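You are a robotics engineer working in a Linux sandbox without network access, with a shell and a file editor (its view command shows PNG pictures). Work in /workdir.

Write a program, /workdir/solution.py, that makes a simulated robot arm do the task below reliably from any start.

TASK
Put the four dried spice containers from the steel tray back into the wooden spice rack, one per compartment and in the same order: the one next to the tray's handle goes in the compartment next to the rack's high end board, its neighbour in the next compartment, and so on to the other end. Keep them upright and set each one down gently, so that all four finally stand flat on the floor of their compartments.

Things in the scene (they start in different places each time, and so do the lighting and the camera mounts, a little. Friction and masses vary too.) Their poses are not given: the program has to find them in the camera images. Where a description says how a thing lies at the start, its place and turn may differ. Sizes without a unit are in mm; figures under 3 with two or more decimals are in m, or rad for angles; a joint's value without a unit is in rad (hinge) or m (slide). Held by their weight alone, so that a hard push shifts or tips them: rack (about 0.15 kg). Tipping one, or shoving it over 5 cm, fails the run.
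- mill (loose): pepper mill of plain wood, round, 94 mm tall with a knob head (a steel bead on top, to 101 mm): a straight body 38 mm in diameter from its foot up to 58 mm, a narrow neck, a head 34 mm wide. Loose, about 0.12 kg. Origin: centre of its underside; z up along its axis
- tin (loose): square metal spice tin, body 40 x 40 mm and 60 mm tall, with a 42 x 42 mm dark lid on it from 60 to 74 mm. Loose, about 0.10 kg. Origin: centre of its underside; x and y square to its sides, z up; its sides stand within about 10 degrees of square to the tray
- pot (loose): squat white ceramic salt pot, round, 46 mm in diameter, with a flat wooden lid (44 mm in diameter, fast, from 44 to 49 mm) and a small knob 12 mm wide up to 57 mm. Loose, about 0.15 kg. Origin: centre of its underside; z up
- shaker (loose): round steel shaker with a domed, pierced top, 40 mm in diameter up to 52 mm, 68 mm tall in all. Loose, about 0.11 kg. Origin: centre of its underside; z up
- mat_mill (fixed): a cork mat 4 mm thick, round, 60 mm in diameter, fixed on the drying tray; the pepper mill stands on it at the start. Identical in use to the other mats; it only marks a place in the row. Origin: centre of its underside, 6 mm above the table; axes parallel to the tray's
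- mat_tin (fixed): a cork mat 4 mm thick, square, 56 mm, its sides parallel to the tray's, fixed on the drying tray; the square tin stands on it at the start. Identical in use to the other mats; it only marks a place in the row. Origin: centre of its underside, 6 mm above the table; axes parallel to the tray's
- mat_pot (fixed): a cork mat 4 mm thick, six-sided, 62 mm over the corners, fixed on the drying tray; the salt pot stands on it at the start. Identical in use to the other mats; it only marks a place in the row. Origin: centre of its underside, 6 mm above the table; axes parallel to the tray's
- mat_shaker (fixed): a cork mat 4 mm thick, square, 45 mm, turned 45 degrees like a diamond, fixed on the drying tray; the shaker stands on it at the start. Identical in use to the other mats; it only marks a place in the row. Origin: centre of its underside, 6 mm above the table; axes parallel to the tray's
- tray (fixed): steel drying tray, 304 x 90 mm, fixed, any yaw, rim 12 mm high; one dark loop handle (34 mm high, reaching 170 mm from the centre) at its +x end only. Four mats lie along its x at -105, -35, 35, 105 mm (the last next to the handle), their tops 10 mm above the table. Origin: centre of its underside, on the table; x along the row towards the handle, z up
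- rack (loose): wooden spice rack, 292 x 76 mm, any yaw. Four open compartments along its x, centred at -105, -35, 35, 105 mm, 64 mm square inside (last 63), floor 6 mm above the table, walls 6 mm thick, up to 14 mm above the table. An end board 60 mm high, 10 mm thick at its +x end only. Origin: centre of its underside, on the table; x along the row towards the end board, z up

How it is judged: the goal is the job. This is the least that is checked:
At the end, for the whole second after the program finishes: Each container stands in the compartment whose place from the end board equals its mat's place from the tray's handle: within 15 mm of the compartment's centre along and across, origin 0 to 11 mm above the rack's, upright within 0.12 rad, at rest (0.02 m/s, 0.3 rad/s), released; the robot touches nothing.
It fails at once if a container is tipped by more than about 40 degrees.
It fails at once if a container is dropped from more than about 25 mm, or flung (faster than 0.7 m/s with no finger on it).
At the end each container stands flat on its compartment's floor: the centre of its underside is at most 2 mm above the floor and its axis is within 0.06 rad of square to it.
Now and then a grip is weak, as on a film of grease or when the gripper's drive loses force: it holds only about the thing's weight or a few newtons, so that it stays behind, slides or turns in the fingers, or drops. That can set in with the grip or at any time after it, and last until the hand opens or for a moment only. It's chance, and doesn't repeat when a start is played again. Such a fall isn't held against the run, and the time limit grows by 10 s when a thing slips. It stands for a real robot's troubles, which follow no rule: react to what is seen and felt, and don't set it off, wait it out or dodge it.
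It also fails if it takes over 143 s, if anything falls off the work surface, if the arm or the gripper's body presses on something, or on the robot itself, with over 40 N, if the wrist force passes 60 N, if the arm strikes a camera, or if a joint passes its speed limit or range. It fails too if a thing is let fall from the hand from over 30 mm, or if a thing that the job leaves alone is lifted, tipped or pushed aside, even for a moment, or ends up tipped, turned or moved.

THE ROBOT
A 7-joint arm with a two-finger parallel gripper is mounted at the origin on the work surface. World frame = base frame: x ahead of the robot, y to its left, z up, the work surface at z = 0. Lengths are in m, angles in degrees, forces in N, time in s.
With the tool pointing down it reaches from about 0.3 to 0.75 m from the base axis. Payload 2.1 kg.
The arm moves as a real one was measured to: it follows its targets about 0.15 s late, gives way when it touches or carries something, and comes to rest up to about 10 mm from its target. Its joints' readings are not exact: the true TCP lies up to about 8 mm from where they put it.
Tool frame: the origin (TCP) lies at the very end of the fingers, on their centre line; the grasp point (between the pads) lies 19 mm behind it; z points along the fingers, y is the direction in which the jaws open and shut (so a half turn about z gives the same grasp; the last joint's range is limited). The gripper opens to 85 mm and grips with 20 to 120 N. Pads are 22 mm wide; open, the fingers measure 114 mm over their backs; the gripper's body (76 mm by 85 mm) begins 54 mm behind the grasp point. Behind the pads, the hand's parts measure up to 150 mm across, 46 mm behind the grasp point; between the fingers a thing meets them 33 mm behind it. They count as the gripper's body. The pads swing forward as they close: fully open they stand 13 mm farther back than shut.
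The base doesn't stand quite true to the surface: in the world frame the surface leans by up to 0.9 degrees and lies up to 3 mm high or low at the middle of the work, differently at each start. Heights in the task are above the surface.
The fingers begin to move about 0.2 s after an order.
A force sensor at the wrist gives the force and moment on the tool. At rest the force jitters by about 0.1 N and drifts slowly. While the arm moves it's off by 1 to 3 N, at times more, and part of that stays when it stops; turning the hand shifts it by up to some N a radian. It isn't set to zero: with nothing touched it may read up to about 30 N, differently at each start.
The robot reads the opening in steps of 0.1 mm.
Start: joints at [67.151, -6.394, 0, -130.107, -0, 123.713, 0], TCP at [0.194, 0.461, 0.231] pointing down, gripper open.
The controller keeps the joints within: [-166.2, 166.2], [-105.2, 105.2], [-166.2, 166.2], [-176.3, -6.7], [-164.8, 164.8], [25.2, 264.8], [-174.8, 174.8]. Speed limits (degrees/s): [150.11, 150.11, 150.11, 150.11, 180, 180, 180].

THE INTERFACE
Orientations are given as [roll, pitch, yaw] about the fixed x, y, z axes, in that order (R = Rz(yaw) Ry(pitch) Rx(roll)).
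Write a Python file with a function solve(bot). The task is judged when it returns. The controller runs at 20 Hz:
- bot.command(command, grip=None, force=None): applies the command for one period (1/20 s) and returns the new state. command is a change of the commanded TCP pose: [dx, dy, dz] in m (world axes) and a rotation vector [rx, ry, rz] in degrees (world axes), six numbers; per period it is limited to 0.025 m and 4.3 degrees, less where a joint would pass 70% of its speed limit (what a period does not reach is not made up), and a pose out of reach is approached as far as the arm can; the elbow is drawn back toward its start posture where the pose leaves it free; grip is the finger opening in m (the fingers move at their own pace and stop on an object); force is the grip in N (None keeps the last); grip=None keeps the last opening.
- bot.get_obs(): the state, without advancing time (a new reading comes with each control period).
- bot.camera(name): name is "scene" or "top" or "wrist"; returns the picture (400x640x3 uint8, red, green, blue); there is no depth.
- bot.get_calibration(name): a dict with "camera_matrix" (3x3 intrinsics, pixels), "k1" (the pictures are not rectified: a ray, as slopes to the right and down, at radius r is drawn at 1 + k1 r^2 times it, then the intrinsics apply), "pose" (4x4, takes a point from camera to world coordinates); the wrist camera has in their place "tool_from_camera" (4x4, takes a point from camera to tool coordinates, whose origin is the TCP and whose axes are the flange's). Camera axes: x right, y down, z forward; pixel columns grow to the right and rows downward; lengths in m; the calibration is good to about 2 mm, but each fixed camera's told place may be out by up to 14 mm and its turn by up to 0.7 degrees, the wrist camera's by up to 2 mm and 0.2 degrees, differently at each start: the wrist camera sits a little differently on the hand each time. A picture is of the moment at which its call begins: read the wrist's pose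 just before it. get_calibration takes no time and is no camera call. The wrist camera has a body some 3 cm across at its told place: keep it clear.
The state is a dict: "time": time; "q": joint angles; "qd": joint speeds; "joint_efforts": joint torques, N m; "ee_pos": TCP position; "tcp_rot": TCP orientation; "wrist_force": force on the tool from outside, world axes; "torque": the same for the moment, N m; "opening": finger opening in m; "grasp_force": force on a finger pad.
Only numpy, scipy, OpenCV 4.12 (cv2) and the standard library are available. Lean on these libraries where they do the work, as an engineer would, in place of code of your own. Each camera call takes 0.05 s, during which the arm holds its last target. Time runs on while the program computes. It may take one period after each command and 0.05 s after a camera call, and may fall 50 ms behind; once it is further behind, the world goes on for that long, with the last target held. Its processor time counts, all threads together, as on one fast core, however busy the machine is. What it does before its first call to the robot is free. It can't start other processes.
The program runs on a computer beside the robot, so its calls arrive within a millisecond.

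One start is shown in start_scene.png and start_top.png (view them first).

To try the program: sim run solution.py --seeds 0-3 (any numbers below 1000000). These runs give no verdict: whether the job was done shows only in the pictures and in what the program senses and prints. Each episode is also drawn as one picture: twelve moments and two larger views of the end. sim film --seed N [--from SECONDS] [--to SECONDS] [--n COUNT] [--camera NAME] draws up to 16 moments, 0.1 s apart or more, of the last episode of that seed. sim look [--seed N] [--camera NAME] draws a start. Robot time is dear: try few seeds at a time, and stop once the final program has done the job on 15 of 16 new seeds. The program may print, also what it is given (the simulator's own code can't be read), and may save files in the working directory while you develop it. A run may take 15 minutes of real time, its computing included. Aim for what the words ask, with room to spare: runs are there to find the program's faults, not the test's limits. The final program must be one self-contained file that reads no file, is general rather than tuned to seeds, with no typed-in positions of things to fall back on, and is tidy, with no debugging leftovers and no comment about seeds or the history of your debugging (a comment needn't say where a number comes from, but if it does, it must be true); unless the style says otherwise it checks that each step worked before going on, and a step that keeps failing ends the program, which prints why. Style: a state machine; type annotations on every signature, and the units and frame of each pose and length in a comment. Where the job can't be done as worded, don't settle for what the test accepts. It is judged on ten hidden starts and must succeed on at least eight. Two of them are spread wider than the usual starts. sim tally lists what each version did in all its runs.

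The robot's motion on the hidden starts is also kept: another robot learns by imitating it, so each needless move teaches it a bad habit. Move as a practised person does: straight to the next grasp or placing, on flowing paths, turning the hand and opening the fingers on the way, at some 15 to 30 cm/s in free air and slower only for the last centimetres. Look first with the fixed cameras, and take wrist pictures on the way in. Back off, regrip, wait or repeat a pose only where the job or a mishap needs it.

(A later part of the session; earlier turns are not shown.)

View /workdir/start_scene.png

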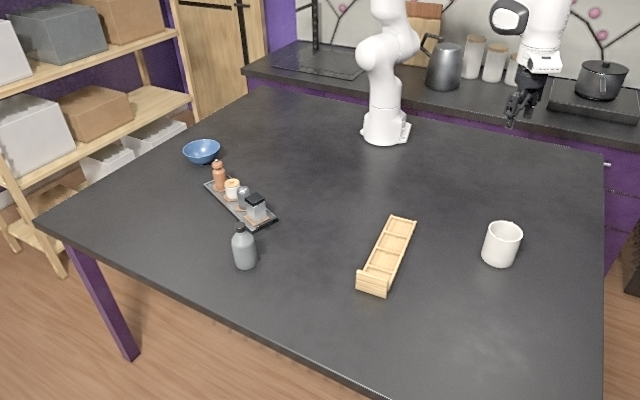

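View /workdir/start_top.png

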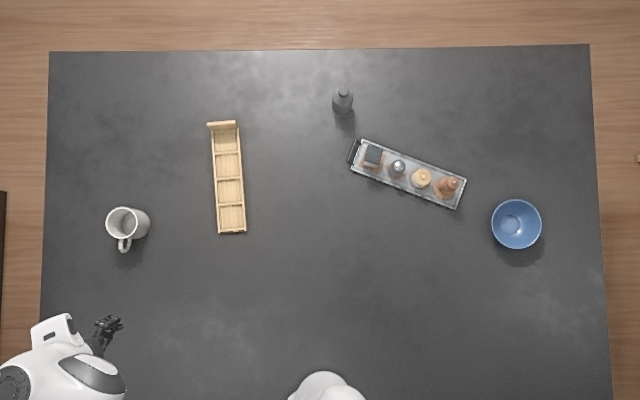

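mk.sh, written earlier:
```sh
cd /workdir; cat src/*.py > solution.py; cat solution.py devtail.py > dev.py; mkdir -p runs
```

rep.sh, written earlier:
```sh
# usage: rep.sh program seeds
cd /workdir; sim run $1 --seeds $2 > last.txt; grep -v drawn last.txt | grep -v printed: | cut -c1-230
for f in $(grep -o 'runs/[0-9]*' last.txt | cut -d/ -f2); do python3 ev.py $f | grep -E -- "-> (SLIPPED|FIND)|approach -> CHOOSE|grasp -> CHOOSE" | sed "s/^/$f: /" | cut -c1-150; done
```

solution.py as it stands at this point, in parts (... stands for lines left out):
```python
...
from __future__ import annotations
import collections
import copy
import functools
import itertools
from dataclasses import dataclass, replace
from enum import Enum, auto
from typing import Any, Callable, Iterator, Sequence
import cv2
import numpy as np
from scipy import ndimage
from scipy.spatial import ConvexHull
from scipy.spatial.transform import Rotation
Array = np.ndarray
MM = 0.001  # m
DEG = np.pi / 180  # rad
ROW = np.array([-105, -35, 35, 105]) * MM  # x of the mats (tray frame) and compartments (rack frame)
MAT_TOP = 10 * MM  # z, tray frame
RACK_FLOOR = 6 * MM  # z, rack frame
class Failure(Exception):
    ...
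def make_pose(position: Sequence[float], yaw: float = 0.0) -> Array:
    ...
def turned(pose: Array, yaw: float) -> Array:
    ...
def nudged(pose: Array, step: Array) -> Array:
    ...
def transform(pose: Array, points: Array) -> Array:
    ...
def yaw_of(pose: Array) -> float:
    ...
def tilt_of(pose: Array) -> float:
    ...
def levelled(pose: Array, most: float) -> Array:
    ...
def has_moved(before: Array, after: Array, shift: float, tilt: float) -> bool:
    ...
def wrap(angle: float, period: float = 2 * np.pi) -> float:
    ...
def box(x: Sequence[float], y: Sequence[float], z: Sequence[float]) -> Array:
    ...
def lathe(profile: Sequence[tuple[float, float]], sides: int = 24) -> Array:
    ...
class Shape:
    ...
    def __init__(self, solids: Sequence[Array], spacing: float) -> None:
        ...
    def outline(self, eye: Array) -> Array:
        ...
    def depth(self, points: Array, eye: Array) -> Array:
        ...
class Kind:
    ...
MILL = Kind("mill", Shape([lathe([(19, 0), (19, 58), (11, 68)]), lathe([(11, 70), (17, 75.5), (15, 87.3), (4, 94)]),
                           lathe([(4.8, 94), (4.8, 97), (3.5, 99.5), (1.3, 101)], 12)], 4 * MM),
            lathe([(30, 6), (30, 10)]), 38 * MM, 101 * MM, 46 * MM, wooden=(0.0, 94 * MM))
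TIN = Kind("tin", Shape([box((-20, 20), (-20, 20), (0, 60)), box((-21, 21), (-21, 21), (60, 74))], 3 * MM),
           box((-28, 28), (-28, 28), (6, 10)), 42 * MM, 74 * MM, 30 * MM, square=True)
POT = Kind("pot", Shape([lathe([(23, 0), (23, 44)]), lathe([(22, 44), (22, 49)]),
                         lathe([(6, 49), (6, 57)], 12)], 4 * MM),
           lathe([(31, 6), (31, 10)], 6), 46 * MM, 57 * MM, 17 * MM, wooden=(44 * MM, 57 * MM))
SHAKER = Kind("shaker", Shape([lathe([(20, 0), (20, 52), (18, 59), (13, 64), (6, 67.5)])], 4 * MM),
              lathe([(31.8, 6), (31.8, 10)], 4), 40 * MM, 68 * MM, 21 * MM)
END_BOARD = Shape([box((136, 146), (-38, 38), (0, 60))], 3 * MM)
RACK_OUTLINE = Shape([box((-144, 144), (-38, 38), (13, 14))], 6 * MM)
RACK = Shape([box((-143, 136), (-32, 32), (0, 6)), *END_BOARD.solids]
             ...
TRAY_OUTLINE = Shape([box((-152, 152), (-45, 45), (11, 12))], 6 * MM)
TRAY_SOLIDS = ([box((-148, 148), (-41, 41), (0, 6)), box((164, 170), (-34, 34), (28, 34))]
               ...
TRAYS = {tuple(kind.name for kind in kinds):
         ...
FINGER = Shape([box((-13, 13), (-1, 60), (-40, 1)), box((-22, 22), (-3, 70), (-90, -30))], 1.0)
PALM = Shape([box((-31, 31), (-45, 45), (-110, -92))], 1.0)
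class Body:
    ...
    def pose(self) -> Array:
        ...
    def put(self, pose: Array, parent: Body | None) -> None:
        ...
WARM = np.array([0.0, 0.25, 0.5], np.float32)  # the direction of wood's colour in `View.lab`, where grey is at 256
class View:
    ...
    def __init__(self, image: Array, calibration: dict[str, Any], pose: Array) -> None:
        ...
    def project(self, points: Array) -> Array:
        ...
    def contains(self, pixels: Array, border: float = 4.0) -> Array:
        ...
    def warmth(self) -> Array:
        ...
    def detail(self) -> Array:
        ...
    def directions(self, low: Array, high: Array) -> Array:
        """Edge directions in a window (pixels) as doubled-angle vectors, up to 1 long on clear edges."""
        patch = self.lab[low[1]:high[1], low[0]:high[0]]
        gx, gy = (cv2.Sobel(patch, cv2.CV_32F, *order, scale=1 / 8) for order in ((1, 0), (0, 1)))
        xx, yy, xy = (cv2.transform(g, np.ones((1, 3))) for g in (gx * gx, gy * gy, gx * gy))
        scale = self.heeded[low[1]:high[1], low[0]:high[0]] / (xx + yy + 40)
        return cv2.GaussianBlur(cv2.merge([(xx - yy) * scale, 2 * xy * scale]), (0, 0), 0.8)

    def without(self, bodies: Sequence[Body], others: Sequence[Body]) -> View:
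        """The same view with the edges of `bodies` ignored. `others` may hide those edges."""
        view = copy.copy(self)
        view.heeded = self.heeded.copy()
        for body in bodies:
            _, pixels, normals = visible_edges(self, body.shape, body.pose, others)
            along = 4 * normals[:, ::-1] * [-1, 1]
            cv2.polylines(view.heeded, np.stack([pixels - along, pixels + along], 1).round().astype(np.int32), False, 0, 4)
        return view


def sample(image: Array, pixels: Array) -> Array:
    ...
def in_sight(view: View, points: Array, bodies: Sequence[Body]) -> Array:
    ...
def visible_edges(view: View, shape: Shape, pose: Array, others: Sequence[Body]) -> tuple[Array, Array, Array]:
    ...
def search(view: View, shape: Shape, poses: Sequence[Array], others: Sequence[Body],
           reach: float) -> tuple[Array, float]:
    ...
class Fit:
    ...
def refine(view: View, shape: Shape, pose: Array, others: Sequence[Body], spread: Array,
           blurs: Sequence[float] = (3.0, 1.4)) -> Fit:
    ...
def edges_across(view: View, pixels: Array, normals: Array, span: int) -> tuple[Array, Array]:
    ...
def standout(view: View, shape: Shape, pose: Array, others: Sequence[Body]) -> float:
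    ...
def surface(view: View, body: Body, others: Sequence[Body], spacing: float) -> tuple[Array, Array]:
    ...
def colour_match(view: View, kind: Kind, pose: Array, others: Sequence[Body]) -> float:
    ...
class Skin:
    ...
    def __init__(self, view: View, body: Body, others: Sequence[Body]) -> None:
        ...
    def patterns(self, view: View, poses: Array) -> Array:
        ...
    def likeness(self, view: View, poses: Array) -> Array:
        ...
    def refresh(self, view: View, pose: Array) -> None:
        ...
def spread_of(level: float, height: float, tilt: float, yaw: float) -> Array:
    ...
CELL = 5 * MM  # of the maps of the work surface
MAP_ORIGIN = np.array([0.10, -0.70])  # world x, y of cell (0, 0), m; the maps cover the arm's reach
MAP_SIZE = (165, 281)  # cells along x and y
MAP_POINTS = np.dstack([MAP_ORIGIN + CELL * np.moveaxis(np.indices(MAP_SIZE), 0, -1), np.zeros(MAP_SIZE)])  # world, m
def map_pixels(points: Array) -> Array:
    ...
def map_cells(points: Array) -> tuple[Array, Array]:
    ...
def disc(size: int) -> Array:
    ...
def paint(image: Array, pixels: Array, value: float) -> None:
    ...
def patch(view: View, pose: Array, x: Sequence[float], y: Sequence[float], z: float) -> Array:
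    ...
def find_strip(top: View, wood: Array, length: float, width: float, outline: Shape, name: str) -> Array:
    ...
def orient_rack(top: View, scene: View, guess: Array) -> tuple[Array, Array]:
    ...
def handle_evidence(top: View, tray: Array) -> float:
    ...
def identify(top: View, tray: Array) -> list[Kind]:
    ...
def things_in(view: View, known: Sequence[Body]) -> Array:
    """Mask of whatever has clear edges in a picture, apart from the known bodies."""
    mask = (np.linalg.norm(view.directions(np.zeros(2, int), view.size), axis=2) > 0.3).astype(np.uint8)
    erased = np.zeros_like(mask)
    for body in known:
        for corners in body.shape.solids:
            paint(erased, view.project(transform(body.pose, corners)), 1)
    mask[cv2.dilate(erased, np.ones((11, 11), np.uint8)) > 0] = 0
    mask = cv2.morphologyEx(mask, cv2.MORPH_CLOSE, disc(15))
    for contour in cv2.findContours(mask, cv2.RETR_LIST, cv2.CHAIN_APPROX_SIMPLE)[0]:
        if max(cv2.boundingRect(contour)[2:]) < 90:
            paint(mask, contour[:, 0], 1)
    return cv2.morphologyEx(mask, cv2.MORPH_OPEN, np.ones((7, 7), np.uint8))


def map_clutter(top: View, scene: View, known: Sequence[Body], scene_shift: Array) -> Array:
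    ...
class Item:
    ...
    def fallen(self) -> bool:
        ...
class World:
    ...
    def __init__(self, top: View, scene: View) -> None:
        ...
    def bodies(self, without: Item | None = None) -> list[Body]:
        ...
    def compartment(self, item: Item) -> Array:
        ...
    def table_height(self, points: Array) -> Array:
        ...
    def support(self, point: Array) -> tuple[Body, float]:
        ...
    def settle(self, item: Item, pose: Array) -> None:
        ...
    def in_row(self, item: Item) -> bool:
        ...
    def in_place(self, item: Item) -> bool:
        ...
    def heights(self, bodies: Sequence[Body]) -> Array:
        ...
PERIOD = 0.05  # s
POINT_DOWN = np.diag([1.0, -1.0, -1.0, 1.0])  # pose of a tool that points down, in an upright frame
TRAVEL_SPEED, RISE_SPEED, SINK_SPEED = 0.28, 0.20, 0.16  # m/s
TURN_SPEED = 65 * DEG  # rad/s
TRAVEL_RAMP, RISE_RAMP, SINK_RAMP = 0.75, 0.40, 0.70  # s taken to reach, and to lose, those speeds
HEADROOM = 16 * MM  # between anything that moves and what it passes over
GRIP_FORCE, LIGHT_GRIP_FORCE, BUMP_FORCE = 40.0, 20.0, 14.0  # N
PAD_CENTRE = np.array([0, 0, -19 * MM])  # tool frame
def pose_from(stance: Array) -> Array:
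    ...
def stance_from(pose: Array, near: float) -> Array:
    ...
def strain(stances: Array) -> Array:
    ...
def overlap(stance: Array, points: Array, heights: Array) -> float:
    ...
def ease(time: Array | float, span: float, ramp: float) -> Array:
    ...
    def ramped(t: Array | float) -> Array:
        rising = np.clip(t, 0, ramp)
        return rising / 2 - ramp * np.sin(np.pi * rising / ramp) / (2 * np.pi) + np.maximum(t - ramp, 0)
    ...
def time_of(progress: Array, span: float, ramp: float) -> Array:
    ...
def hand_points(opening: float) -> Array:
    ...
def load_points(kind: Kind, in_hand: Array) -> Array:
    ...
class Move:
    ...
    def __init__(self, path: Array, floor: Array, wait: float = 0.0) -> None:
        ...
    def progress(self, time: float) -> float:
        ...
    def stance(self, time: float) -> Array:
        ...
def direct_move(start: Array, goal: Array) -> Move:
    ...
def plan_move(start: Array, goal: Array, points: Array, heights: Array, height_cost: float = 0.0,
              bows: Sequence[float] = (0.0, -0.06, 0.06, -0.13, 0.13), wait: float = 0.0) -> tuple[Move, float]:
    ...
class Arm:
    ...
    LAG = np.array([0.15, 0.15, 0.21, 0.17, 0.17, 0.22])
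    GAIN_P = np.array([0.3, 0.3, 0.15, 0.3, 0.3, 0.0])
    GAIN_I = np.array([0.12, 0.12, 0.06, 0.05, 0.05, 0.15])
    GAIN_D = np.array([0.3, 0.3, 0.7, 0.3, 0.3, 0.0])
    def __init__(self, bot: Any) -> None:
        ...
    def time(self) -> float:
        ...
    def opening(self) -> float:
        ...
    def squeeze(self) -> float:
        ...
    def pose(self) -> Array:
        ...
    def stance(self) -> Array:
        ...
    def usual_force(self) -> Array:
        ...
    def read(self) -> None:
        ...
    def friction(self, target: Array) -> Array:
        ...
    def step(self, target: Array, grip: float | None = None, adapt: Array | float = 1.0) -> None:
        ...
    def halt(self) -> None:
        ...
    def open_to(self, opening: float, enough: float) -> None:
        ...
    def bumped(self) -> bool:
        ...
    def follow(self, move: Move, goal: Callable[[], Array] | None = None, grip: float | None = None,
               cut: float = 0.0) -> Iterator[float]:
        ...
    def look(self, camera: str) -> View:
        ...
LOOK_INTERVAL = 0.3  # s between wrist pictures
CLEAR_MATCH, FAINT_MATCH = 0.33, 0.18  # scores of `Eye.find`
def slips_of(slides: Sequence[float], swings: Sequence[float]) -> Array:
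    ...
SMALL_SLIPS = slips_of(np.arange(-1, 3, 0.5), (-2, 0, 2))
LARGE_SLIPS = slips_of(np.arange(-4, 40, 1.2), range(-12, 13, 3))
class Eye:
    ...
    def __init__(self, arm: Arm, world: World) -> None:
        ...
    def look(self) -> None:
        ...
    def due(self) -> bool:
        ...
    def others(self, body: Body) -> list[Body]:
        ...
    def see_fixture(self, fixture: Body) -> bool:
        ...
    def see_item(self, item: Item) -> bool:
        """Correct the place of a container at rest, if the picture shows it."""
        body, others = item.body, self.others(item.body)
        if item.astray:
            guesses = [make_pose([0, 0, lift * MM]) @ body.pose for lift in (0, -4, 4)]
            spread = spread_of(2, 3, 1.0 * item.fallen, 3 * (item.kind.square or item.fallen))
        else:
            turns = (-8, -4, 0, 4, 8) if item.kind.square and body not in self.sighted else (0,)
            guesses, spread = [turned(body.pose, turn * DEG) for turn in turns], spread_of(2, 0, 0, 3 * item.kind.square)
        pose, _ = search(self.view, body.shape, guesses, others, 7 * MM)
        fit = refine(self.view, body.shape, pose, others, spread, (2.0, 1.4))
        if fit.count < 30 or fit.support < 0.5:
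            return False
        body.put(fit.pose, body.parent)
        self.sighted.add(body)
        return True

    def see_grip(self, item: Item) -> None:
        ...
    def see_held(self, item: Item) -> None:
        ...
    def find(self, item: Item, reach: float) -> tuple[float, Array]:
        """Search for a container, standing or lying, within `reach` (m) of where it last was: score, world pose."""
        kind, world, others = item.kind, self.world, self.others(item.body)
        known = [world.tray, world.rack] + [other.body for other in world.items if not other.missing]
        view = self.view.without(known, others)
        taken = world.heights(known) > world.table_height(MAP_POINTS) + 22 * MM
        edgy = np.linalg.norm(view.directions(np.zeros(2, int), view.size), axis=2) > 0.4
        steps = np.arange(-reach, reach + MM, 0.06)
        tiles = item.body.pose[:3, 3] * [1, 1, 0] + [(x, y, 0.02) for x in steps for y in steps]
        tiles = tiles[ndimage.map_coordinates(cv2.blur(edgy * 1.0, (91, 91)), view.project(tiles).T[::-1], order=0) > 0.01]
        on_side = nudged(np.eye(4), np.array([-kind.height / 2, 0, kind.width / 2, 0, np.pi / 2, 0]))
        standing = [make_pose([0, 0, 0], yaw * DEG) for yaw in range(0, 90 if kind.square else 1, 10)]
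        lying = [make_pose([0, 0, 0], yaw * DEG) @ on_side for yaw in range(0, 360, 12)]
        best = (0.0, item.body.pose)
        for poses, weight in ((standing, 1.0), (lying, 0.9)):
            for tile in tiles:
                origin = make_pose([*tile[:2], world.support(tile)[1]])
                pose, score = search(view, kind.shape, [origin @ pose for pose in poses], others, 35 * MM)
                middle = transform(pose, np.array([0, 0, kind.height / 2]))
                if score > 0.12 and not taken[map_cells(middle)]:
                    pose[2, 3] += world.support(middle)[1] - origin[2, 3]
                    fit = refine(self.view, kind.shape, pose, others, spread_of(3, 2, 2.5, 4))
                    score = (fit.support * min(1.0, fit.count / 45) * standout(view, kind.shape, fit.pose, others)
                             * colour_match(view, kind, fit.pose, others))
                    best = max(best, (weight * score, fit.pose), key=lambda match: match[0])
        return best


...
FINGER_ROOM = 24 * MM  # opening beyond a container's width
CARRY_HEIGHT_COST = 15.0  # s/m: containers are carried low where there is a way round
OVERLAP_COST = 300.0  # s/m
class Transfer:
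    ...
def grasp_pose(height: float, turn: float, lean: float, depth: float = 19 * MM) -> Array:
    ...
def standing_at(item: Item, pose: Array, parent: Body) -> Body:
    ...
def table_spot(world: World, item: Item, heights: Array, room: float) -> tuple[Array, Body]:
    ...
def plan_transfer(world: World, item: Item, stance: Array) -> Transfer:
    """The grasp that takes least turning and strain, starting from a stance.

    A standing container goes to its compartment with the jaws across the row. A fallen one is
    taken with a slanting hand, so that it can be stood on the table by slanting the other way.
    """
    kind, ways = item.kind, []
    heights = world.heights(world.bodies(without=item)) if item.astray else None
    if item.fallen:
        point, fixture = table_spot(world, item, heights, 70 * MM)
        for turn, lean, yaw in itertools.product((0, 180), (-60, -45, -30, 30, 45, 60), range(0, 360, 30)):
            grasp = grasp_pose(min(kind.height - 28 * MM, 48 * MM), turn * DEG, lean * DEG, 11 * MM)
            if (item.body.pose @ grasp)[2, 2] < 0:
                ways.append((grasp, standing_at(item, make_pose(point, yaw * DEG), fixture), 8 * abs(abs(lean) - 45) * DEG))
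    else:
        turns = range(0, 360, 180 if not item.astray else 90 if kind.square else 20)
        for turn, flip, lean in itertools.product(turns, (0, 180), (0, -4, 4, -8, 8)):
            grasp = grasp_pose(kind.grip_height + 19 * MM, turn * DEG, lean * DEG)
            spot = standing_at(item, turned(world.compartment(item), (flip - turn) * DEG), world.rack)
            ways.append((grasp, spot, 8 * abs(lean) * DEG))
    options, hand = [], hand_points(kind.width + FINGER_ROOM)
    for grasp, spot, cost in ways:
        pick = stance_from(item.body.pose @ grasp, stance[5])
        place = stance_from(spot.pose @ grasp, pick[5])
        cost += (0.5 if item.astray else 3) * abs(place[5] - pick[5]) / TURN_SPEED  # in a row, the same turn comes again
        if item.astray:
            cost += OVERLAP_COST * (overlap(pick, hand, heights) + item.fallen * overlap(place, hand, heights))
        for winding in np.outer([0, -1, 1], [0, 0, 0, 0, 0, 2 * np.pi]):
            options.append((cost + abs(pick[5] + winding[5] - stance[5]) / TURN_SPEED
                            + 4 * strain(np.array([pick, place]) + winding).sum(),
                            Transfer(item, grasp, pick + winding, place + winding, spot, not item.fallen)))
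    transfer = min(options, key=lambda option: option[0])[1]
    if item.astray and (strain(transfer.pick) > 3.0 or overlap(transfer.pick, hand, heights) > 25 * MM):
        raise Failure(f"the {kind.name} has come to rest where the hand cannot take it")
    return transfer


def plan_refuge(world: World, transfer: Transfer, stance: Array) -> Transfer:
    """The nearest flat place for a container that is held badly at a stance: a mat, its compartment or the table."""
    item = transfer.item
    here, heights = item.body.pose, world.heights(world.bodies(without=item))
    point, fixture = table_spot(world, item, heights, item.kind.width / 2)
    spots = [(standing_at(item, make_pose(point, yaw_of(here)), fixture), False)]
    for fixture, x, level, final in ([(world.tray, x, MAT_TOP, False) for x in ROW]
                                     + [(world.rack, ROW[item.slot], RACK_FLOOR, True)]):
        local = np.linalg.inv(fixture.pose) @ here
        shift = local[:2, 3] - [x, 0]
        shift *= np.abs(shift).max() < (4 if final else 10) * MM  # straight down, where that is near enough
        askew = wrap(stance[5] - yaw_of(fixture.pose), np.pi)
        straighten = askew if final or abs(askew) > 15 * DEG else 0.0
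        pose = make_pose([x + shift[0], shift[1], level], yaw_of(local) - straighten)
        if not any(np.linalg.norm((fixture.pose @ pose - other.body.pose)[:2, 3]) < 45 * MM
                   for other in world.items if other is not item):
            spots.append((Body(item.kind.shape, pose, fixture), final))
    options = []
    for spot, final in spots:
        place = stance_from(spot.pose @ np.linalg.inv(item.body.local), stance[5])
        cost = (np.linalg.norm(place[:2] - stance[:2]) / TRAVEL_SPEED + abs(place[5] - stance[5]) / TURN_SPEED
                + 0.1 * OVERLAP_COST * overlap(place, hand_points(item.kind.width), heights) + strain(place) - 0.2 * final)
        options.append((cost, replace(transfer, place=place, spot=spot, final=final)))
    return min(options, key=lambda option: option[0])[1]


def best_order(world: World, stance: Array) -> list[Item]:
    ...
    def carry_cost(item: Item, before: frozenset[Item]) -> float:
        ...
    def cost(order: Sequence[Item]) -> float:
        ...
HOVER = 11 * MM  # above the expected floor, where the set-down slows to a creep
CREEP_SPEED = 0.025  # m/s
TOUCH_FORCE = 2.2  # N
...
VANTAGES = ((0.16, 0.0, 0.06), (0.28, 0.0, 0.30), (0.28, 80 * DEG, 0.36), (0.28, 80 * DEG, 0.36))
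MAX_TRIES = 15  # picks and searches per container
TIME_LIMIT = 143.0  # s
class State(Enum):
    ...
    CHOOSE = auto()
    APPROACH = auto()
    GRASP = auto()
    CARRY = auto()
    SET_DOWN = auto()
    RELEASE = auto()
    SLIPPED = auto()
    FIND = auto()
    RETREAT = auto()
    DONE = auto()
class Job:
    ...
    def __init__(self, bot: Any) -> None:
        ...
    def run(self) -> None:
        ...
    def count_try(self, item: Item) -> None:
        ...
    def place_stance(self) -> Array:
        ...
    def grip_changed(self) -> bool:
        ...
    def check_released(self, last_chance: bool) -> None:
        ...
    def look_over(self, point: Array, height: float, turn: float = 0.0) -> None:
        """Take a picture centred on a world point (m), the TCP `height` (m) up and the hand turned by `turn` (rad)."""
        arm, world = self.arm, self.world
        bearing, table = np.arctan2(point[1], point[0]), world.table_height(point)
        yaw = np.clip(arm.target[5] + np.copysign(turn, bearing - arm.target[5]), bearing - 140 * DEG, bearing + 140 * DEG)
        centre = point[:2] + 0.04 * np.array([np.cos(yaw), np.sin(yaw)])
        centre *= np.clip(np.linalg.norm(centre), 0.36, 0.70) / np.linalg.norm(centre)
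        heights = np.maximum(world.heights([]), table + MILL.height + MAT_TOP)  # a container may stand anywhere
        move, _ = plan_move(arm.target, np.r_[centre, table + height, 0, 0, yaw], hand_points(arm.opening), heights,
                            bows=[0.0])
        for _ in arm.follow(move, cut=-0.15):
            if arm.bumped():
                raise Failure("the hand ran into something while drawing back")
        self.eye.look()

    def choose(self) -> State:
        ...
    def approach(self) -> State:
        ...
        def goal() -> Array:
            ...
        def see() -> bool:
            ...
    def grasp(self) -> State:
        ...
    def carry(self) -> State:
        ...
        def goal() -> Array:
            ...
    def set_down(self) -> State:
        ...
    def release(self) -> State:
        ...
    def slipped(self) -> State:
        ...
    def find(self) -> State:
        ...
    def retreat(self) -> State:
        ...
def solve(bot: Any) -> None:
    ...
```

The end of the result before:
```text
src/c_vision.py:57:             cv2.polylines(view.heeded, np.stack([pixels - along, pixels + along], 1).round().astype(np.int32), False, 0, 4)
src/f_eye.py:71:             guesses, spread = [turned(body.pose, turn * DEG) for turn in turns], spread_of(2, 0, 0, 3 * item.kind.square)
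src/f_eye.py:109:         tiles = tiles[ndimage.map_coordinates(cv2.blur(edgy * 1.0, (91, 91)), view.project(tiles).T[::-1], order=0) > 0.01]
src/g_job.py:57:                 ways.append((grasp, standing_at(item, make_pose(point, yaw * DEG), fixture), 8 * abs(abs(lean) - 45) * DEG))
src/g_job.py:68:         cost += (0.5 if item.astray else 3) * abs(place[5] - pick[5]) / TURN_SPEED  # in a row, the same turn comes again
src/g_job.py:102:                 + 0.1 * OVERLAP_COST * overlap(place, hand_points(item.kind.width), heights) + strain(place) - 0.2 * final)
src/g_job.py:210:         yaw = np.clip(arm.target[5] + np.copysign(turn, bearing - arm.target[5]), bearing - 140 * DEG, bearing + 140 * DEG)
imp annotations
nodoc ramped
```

```bash
cd /workdir && python3 - <<'E'
def ed(p,*pairs):
    s=open(p).read()
    for a,b in pairs:
        assert s.count(a)==1,(s.count(a),a);s=s.replace(a,b)
    open(p,'w').write(s)
ed('src/c_vision.py',("            cv2.polylines(view.heeded, np.stack([pixels - along, pixels + along], 1).round().astype(np.int32), False, 0, 4)",
"            strokes = np.stack([pixels - along, pixels + along], axis=1).round().astype(np.int32)\n            cv2.polylines(view.heeded, strokes, False, 0, 4)"))
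ed('src/f_eye.py',("            guesses, spread = [turned(body.pose, turn * DEG) for turn in turns], spread_of(2, 0, 0, 3 * item.kind.square)",
"            guesses = [turned(body.pose, turn * DEG) for turn in turns]\n            spread = spread_of(2, 0, 0, 3 * item.kind.square)"),
("edgy = np.linalg.norm(view.directions(np.zeros(2, int), view.size), axis=2) > 0.4","busy = cv2.blur(view.edges(0.4).astype(np.float32), (91, 91))  # share of edge pixels nearby"),
("cv2.blur(edgy * 1.0, (91, 91))","busy"))
ed('src/c_vision.py',("    def without(self",'''    def edges(self, strength: float) -> Array:
        """Mask of the pixels on edges of at least a strength (0 to 1)."""
        return np.linalg.norm(self.directions(np.zeros(2, int), self.size), axis=2) > strength

    def without(self'''))
ed('src/d_survey.py',("(np.linalg.norm(view.directions(np.zeros(2, int), view.size), axis=2) > 0.3).astype","view.edges(0.3).astype"))
ed('src/e_motion.py',("-> Array:\n        rising = np.clip",'-> Array:\n        """Way gone (s at full rate) by a time (s) after setting off."""\n        rising = np.clip'))
ed('src/g_job.py',("                ways.append((grasp, standing_at(item, make_pose(point, yaw * DEG), fixture), 8 * abs(abs(lean) - 45) * DEG))",
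"                spot = standing_at(item, make_pose(point, yaw * DEG), fixture)\n                ways.append((grasp, spot, 8 * abs(abs(lean) - 45) * DEG))"),
("        cost += (0.5 if item.astray else 3) * abs(place[5] - pick[5]) / TURN_SPEED  # in a row, the same turn comes again",
"        repeats = 0.5 if item.astray else 3  # along a row, the same turn is made again for the others\n        cost += repeats * abs(place[5] - pick[5]) / TURN_SPEED"),
("heights) + strain(place) - 0.2 * final)","heights)\n                + strain(place) - 0.2 * final)"),
("        yaw = np.clip(arm.target[5] + np.copysign(turn, bearing - arm.target[5]), bearing - 140 * DEG, bearing + 140 * DEG)",
"        twist = arm.target[5] - bearing\n        yaw = bearing + np.clip(twist - np.copysign(turn, twist), -140 * DEG, 140 * DEG)"),
("    kind, ways = item.kind, []\n","    kind = item.kind\n    ways = []  # pose of the tool in the container's frame, where the container is to stand, cost (s)\n"))
E
sh mk.sh; awk 'length>120{print FILENAME":"FNR}' src/*.py; sed -n '/^class Job/,$p' solution.py; sh rep.sh dev.py 200-202
```

```text
class Job:
    """Each state's method does its step, checks it and returns the next state."""

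    def __init__(self, bot: Any) -> None:
        self.arm = Arm(bot)
        self.world = World(self.arm.look("top"), self.arm.look("scene"))
        self.eye = Eye(self.arm, self.world)
        self.queue = best_order(self.world, self.arm.target)
        self.transfer: Transfer | None = None
        self.unchecked: Item | None = None  # released, but not yet seen standing in its compartment
        self.held_width = 0.0  # opening at the grasp, m
        self.firm = True  # whether the present grip is trusted

    def run(self) -> None:
        """Go through the states until the job is done."""
        steps = {State.CHOOSE: self.choose, State.APPROACH: self.approach, State.GRASP: self.grasp,
                 State.CARRY: self.carry, State.SET_DOWN: self.set_down, State.RELEASE: self.release,
                 State.SLIPPED: self.slipped, State.FIND: self.find, State.RETREAT: self.retreat}
        state = State.CHOOSE
        while state is not State.DONE:
            if self.arm.time > TIME_LIMIT:
                raise Failure(f"time ran out in state {state.name}")
            state = steps[state]()

    def count_try(self, item: Item) -> None:
        """Give up on a container that has been tried too often."""
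        item.tries += 1
        if item.tries > MAX_TRIES:
            raise Failure(f"the {item.kind.name} is not in its compartment after {MAX_TRIES} tries")

    def place_stance(self) -> Array:
        """The stance that stands the held container on its spot."""
        transfer = self.transfer
        return stance_from(transfer.spot.pose @ np.linalg.inv(transfer.item.body.local), transfer.place[5])

    def grip_changed(self) -> bool:
        """Whether the fingers have lost their force or closed further."""
        return self.arm.squeeze < 0.5 or self.arm.opening < self.held_width - 2.5 * MM

    def check_released(self, last_chance: bool) -> None:
        """Look whether the container last released stands within its compartment."""
        item = self.unchecked
        self.eye.look()
        self.eye.see_fixture(self.world.rack)
        item.placed = self.eye.see_item(item) and self.world.in_place(item)
        if item.placed or last_chance:
            item.missing, self.unchecked = not item.placed, None

    def look_over(self, point: Array, height: float, turn: float = 0.0) -> None:
        """Take a picture centred on a world point (m), the TCP `height` (m) up and the hand turned by `turn` (rad)."""
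        arm, world = self.arm, self.world
        bearing, table = np.arctan2(point[1], point[0]), world.table_height(point)
        twist = arm.target[5] - bearing
        yaw = bearing + np.clip(twist - np.copysign(turn, twist), -140 * DEG, 140 * DEG)
        centre = point[:2] + 0.04 * np.array([np.cos(yaw), np.sin(yaw)])
        centre *= np.clip(np.linalg.norm(centre), 0.36, 0.70) / np.linalg.norm(centre)
        heights = np.maximum(world.heights([]), table + MILL.height + MAT_TOP)  # a container may stand anywhere
        move, _ = plan_move(arm.target, np.r_[centre, table + height, 0, 0, yaw], hand_points(arm.opening), heights,
                            bows=[0.0])
        for _ in arm.follow(move, cut=-0.15):
            if arm.bumped():
                raise Failure("the hand ran into something while drawing back")
        self.eye.look()

    def choose(self) -> State:
        """Take up the next container that is not in its compartment, and plan its transfer."""
        waiting = [item for item in self.queue if not item.placed and item is not self.unchecked]
        if any(item.missing for item in waiting):
            return State.FIND
        if not waiting:
            return State.RETREAT
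        item = max(waiting, key=lambda candidate: candidate.astray)  # strays first: they may be in the way
        self.count_try(item)
        self.transfer = plan_transfer(self.world, item, self.arm.target)
        return State.APPROACH

    def approach(self) -> State:
        """Bring the open fingers round the container, correcting the goal from pictures taken on the way."""
        arm, eye, transfer = self.arm, self.eye, self.transfer
        item, fixture, opening = transfer.item, transfer.item.body.parent, transfer.item.kind.width + FINGER_ROOM

        def goal() -> Array:
            """The stance at the grasp, as last seen."""
            return stance_from(item.body.pose @ transfer.grasp, transfer.pick[5])

        def see() -> bool:
            """Take a picture; whether it shows the container."""
            eye.look()
            return (item.astray or eye.see_fixture(fixture) or fixture in eye.sighted) and eye.see_item(item)

        gap = goal() - arm.target
        astride = np.linalg.norm(gap[:2]) < 12 * MM and np.abs(gap[3:]).max() < 15 * DEG
        seen = astride and see()
        if seen and np.abs((goal() - arm.stance)[:3]).max() < 3 * MM:
            return State.GRASP
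        if astride:
            move = direct_move(arm.target, goal())
        else:
            move, _ = plan_move(arm.target, goal(), hand_points(opening), self.world.heights(self.world.bodies()))
        for time in arm.follow(move, goal, opening, cut=0.1):
            if eye.due() and self.unchecked and time > 0.3:
                self.check_released(last_chance=move.progress(time + LOOK_INTERVAL) > 0.2)
            elif eye.due() and np.linalg.norm(arm.stance[:2] - transfer.pick[:2]) < 0.2 and time < move.duration - 0.3:
                seen = see() or (seen and not item.astray)  # a stray has to look right to the last
            low = move.progress(time) > 0.95 and arm.target[2] < item.body.pose[2, 3] + item.kind.height
            blind = low and not seen and (item.astray or fixture not in eye.sighted)
            if arm.bumped() or (blind and not (seen := see())):
                arm.halt()
                break
        else:
            if seen or see():
                return State.GRASP
        item.missing = True
        return State.CHOOSE

    def grasp(self) -> State:
        """Close the fingers, and check their force and opening against the container's width."""
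        arm, eye, item = self.arm, self.eye, self.transfer.item
        arm.grip_force = LIGHT_GRIP_FORCE if item.astray else GRIP_FORCE  # a stray may meet the fingers' links
        for _ in range(16):
            arm.step(arm.target, 0.0, adapt=float(arm.opening > item.kind.width + 12 * MM))
            if arm.squeeze > 0.75:
                break
        if abs(arm.opening - item.kind.width) > 6 * MM:
            item.missing = True
            return State.CHOOSE
        self.held_width = arm.opening
        if self.grip_changed():
            arm.open_to(item.kind.width + FINGER_ROOM, item.kind.width + 10 * MM)
            return State.CHOOSE
        eye.look()
        # The jaws square and centre the container; where it sits along the pads is as it was seen.
        planned, found = np.linalg.inv(self.transfer.grasp), np.linalg.inv(eye.hand.pose) @ item.body.pose
        gripped = transform(self.transfer.grasp, PAD_CENTRE)
        planned[:3, 3] += (transform(found, gripped) - PAD_CENTRE) * [1, 0, 1]
        item.body.put(eye.hand.pose @ planned, eye.hand)
        eye.see_grip(item)
        self.firm = True
        return State.CARRY

    def carry(self) -> State:
        """Take the container to just above its spot, watching the grip by touch and by sight."""
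        arm, eye, world, transfer = self.arm, self.eye, self.world, self.transfer
        item, fixture = transfer.item, transfer.spot.parent

        def goal() -> Array:
            """The stance just above the spot, as last seen."""
            return self.place_stance() + [0, 0, HOVER, 0, 0, 0]

        points = np.vstack([hand_points(item.kind.width), load_points(item.kind, item.body.local)])
        # The first picture has to show that the container came up before the hand goes sideways.
        move, _ = plan_move(arm.target, goal(), points, world.heights(world.bodies(without=item)),
                            CARRY_HEIGHT_COST, wait=0.3 * self.firm)
        seen, seat = fixture in eye.sighted or not transfer.final, item.body.local
        for time in arm.follow(move, goal, cut=0.2):
            if arm.bumped() or arm.opening < self.held_width - 10 * MM or (self.firm and self.grip_changed()):
                return State.SLIPPED
            if eye.due() and time > 0.37:
                eye.look()
                eye.see_held(item)
                if self.firm and has_moved(seat, item.body.local, 4 * MM, 5 * DEG):
                    return State.SLIPPED
                if np.linalg.norm(arm.stance[:2] - move.path[-1, :2]) < 0.2:
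                    seen |= eye.see_fixture(fixture)
            if not seen and move.progress(time) > 0.99:
                self.look_over(transfer.spot.pose[:3, 3], 0.18)
                if not eye.see_fixture(fixture):
                    raise Failure("the wrist camera cannot find the rack")
                eye.sighted.add(fixture)
                return State.CARRY
        return State.SET_DOWN

    def set_down(self) -> State:
        """Lower the container until the wrist feels it stand, and check that this is at floor level."""
        arm, item = self.arm, self.transfer.item
        goal, unloaded, deadline = self.place_stance(), arm.usual_force[2], arm.time + 1.0
        while arm.stance[2] > goal[2] - 10 * MM and arm.target[2] > goal[2] - 24 * MM:
            above = arm.target[2] - goal[2]
            centring = above < HOVER + 2 * MM and np.linalg.norm((arm.stance - goal)[:2]) > 5 * MM
            speed = 0.0 if centring and arm.time < deadline else CREEP_SPEED + np.clip(6 * (above - 8 * MM), 0, 0.08)
            target, before = arm.target + 0.3 * (goal - arm.target), arm.stance[2]
            target[2] = arm.target[2] - speed * PERIOD
            arm.step(target, adapt=np.array([1, 1, 0, 1, 1, 1]))
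            if arm.opening < 5 * MM:
                return State.SLIPPED
            stalled = before - arm.stance[2] < 0.4 * CREEP_SPEED * PERIOD
            if stalled and min(arm.forces[-1][2], arm.forces[-2][2]) > unloaded + TOUCH_FORCE:
                break
        if arm.stance[2] > goal[2] + 5 * MM and self.firm:  # it has slid down in the fingers, or stands on a wall
            self.eye.look()
            self.eye.see_fixture(self.transfer.spot.parent)
            self.eye.see_held(item)
            if np.abs((self.place_stance() - arm.stance)[:2]).max() > 6 * MM:
                self.count_try(item)
                return State.CARRY
        return State.RELEASE

    def release(self) -> State:
        """Open the fingers. The container is looked at as the hand leaves it."""
        arm, transfer = self.arm, self.transfer
        item, spot = transfer.item, transfer.spot
        held = np.linalg.inv(spot.pose) @ arm.pose @ item.body.local
        item.body.put(spot.pose @ make_pose([*held[:2, 3], 0], yaw_of(held)), spot.parent)
        arm.open_to(item.kind.width + FINGER_ROOM, item.kind.width + (4 if transfer.final else 14) * MM)
        item.astray = not self.world.in_row(item)
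        self.unchecked = item if transfer.final else None
        return State.CHOOSE

    def slipped(self) -> State:
        """Stop after a grip has given way; then go on, put the container down nearby, or look for it."""
        arm, eye, item = self.arm, self.eye, self.transfer.item
        last_held, weakened = arm.pose @ item.body.local, arm.squeeze < 0.5
        arm.halt()
        gripping = arm.squeeze > 0.5
        if arm.opening < (5 * MM if gripping else item.kind.width - 6 * MM):
            item.body.put(make_pose(last_held[:3, 3]), self.world.support(last_held[:3, 3])[0])
            item.missing = True
            return State.CHOOSE
        eye.look()
        eye.see_held(item)
        # A loss of force that has passed, with the container still well in the fingers, needs no new grip.
        self.firm = (self.firm and weakened and not self.grip_changed()
                     and not has_moved(np.linalg.inv(self.transfer.grasp), item.body.local, 9 * MM, 8 * DEG))
        self.held_width = arm.opening
        if self.firm:
            return State.CARRY
        self.transfer = plan_refuge(self.world, self.transfer, arm.stance)
        gap = self.transfer.place - arm.stance
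        if np.linalg.norm(gap[:2]) > 8 * MM or np.abs(gap[3:]).max() > 10 * DEG:
            return State.CARRY
        return State.SET_DOWN if gap[2] < -3 * MM else State.RELEASE

    def find(self) -> State:
        """Look for a container that is not where it was thought to be, until two sightings agree."""
        arm, eye, world = self.arm, self.eye, self.world
        item = next(item for item in self.queue if item.missing)
        self.count_try(item)
        arm.open_to(item.kind.width + FINGER_ROOM, item.kind.width + 14 * MM)
        point, best = item.body.pose[:3, 3], (0.0, item.body.pose)
        for height, turn, reach in VANTAGES:
            self.look_over(point, height, turn)
            for fixture in (world.tray, world.rack):
                eye.see_fixture(fixture)
            score, pose = eye.find(item, reach)
            confirmed = score > FAINT_MATCH and not has_moved(best[1], pose, 12 * MM, 20 * DEG)
            if confirmed or score > best[0]:
                best = (score, pose)
            if confirmed or score > CLEAR_MATCH:
                break
        if best[0] < FAINT_MATCH:
            raise Failure(f"the {item.kind.name} is nowhere to be seen")
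        world.settle(item, best[1])
        if not confirmed:  # it may be rolling still, or have been seen only in part
            return State.FIND
        item.missing, item.placed = False, world.in_place(item)
        for other in world.items:  # it may have knocked its neighbours
            if other is not item and np.linalg.norm((other.body.pose - item.body.pose)[:2, 3]) < 0.1 and other.placed:
                other.placed = eye.see_item(other) and world.in_place(other)
                other.missing = not other.placed
        return State.CHOOSE

    def retreat(self) -> State:
        """Rise clear of the last container and check it."""
        arm, item = self.arm, self.unchecked
        if item is None:
            return State.DONE
        clear = arm.target.copy()
        clear[2] = item.body.pose[2, 3] + item.kind.height + 40 * MM
        for _ in arm.follow(direct_move(arm.target, clear), cut=0.15):
            pass
        self.check_released(last_chance=True)
        return State.CHOOSE


def solve(bot: Any) -> None:
    """Do the job, or print why it had to be given up."""
    cv2.setNumThreads(1)
    try:
        Job(bot).run()
    except Failure as failure:
        print(f"Stopped: {failure}.")
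    else:
        print("All four containers stand in the rack.")
seed 200: ran (38.22 s, 0.47 s of it while the program computed)
  peaks (forces smoothed over 0.04 s; joint_speed as a share of its limit): {'wrist_N': 7.6, 'joint_speed': 0.42}
    All four containers stand in the rack.
    [('pot', 1, True, [1.7, -0.3]), ('mill', 1, True, [-0.4, 0.0]), ('tin', 1, True, [1.1, -0.6]), ('shaker', 1, True, [1.5, 1.5])] t=36.8
    /workdir/runs/23405525.pkl
seed 201: ran (32.12 s, 0.38 s of it while the program computed)
  peaks (forces smoothed over 0.04 s; joint_speed as a share of its limit): {'wrist_N': 6.92, 'joint_speed': 0.3}
    All four containers stand in the rack.
    [('mill', 1, True, [1.2, 0.3]), ('pot', 2, True, [-0.8, -1.0]), ('tin', 1, True, [1.4, -1.3]), ('shaker', 1, True, [1.2, 0.1])] t=30.8
    /workdir/runs/23379639.pkl
seed 202: ran (35.36 s, 0.46 s of it while the program computed)
  peaks (forces smoothed over 0.04 s; joint_speed as a share of its limit): {'wrist_N': 7.38, 'joint_speed': 0.47}
    All four containers stand in the rack.
    [('pot', 1, True, [-0.5, -0.8]), ('tin', 1, True, [-1.2, -2.1]), ('shaker', 1, True, [-0.1, -1.0]), ('mill', 1, True, [-2.1, -1.1])] t=34.0
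    /workdir/runs/23375113.pkl
3 run
23379639: 18.18 carry -> SLIPPED pot 1 miss [ 2.5 -0.7 -4.4 -0.3  0.2  0. ] op 45.2 inrack [135.7 270.7   4.7  -0.1   0.3  17.5]
```

```bash
cd /workdir && python3 - <<'E'
def ed(p,*pairs):
    s=open(p).read()
    for a,b in pairs:
        assert s.count(a)==1,(s.count(a),a);s=s.replace(a,b)
    open(p,'w').write(s)
ed('src/g_job.py',
("        arm.halt()\n        gripping","        self.report(f\"the grip on the {item.kind.name} has given way\")\n        arm.halt()\n        gripping"),
("        if self.grip_changed():\n","        if self.grip_changed():\n            self.report(f\"the grip on the {item.kind.name} is weak\")\n"),
("        self.count_try(item)\n        arm.open_to(","        self.report(f\"looking for the {item.kind.name}\")\n        self.count_try(item)\n        arm.open_to("),
("    def count_try(self",'''    def report(self, mishap: str) -> None:
        """Tell the operator of a mishap that is being dealt with."""
        print(f"At {self.arm.time:.1f} s: {mishap}.")

    def count_try(self'''))
E
sh mk.sh; md5sum solution.py; cat > fin.sh <<'E'
cd /workdir; sim run solution.py --seeds $1 > last.txt; grep -v printed: last.txt | cut -c1-170
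python3 - <<'P'
import re,cv2,numpy as np
ims=[]
for s,f in re.findall(r'seed (\d+) drawn, picture: (\S+)',open('last.txt').read()):
    im=cv2.imread(f);row=np.hstack([cv2.resize(im[:225,:300],(600,450),interpolation=2),cv2.resize(im[450:675,900:],(600,450),interpolation=2),im[675:,:600]]);cv2.putText(row,s,(150,30),0,1,(0,255,0),2);ims.append(row)
cv2.imwrite('m.png',np.vstack(ims))
P
E
sh fin.sh 1000-1003
```

View /workdir/m.png

```text
311d998a5c352cee0775aeb97a202602  solution.py
seed 1000: ran (32.33 s, 0.38 s of it while the program computed)
  peaks (forces smoothed over 0.04 s; joint_speed as a share of its limit): {'wrist_N': 8.12, 'joint_speed': 0.39}
    All four containers stand in the rack.
seed 1001: ran (33.52 s, 0.42 s of it while the program computed)
  peaks (forces smoothed over 0.04 s; joint_speed as a share of its limit): {'wrist_N': 11.61, 'joint_speed': 0.59}
    At 3.5 s: the grip on the shaker has given way.
    All four containers stand in the rack.
seed 1002: ran (35.81 s, 0.36 s of it while the program computed)
  peaks (forces smoothed over 0.04 s; joint_speed as a share of its limit): {'wrist_N': 6.77, 'joint_speed': 0.38}
    All four containers stand in the rack.
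seed 1003: ran (33.53 s, 0.38 s of it while the program computed)
  peaks (forces smoothed over 0.04 s; joint_speed as a share of its limit): {'wrist_N': 6.53, 'joint_speed': 0.29}
    At 11.0 s: the grip on the shaker has given way.
    All four containers stand in the rack.
seed 1000 drawn, picture: /workdir/pics/film_29_1000.png
seed 1001 drawn, picture: /workdir/pics/film_29_1001.png
seed 1002 drawn, picture: /workdir/pics/film_29_1002.png
seed 1003 drawn, picture: /workdir/pics/film_29_1003.png
4 run
```

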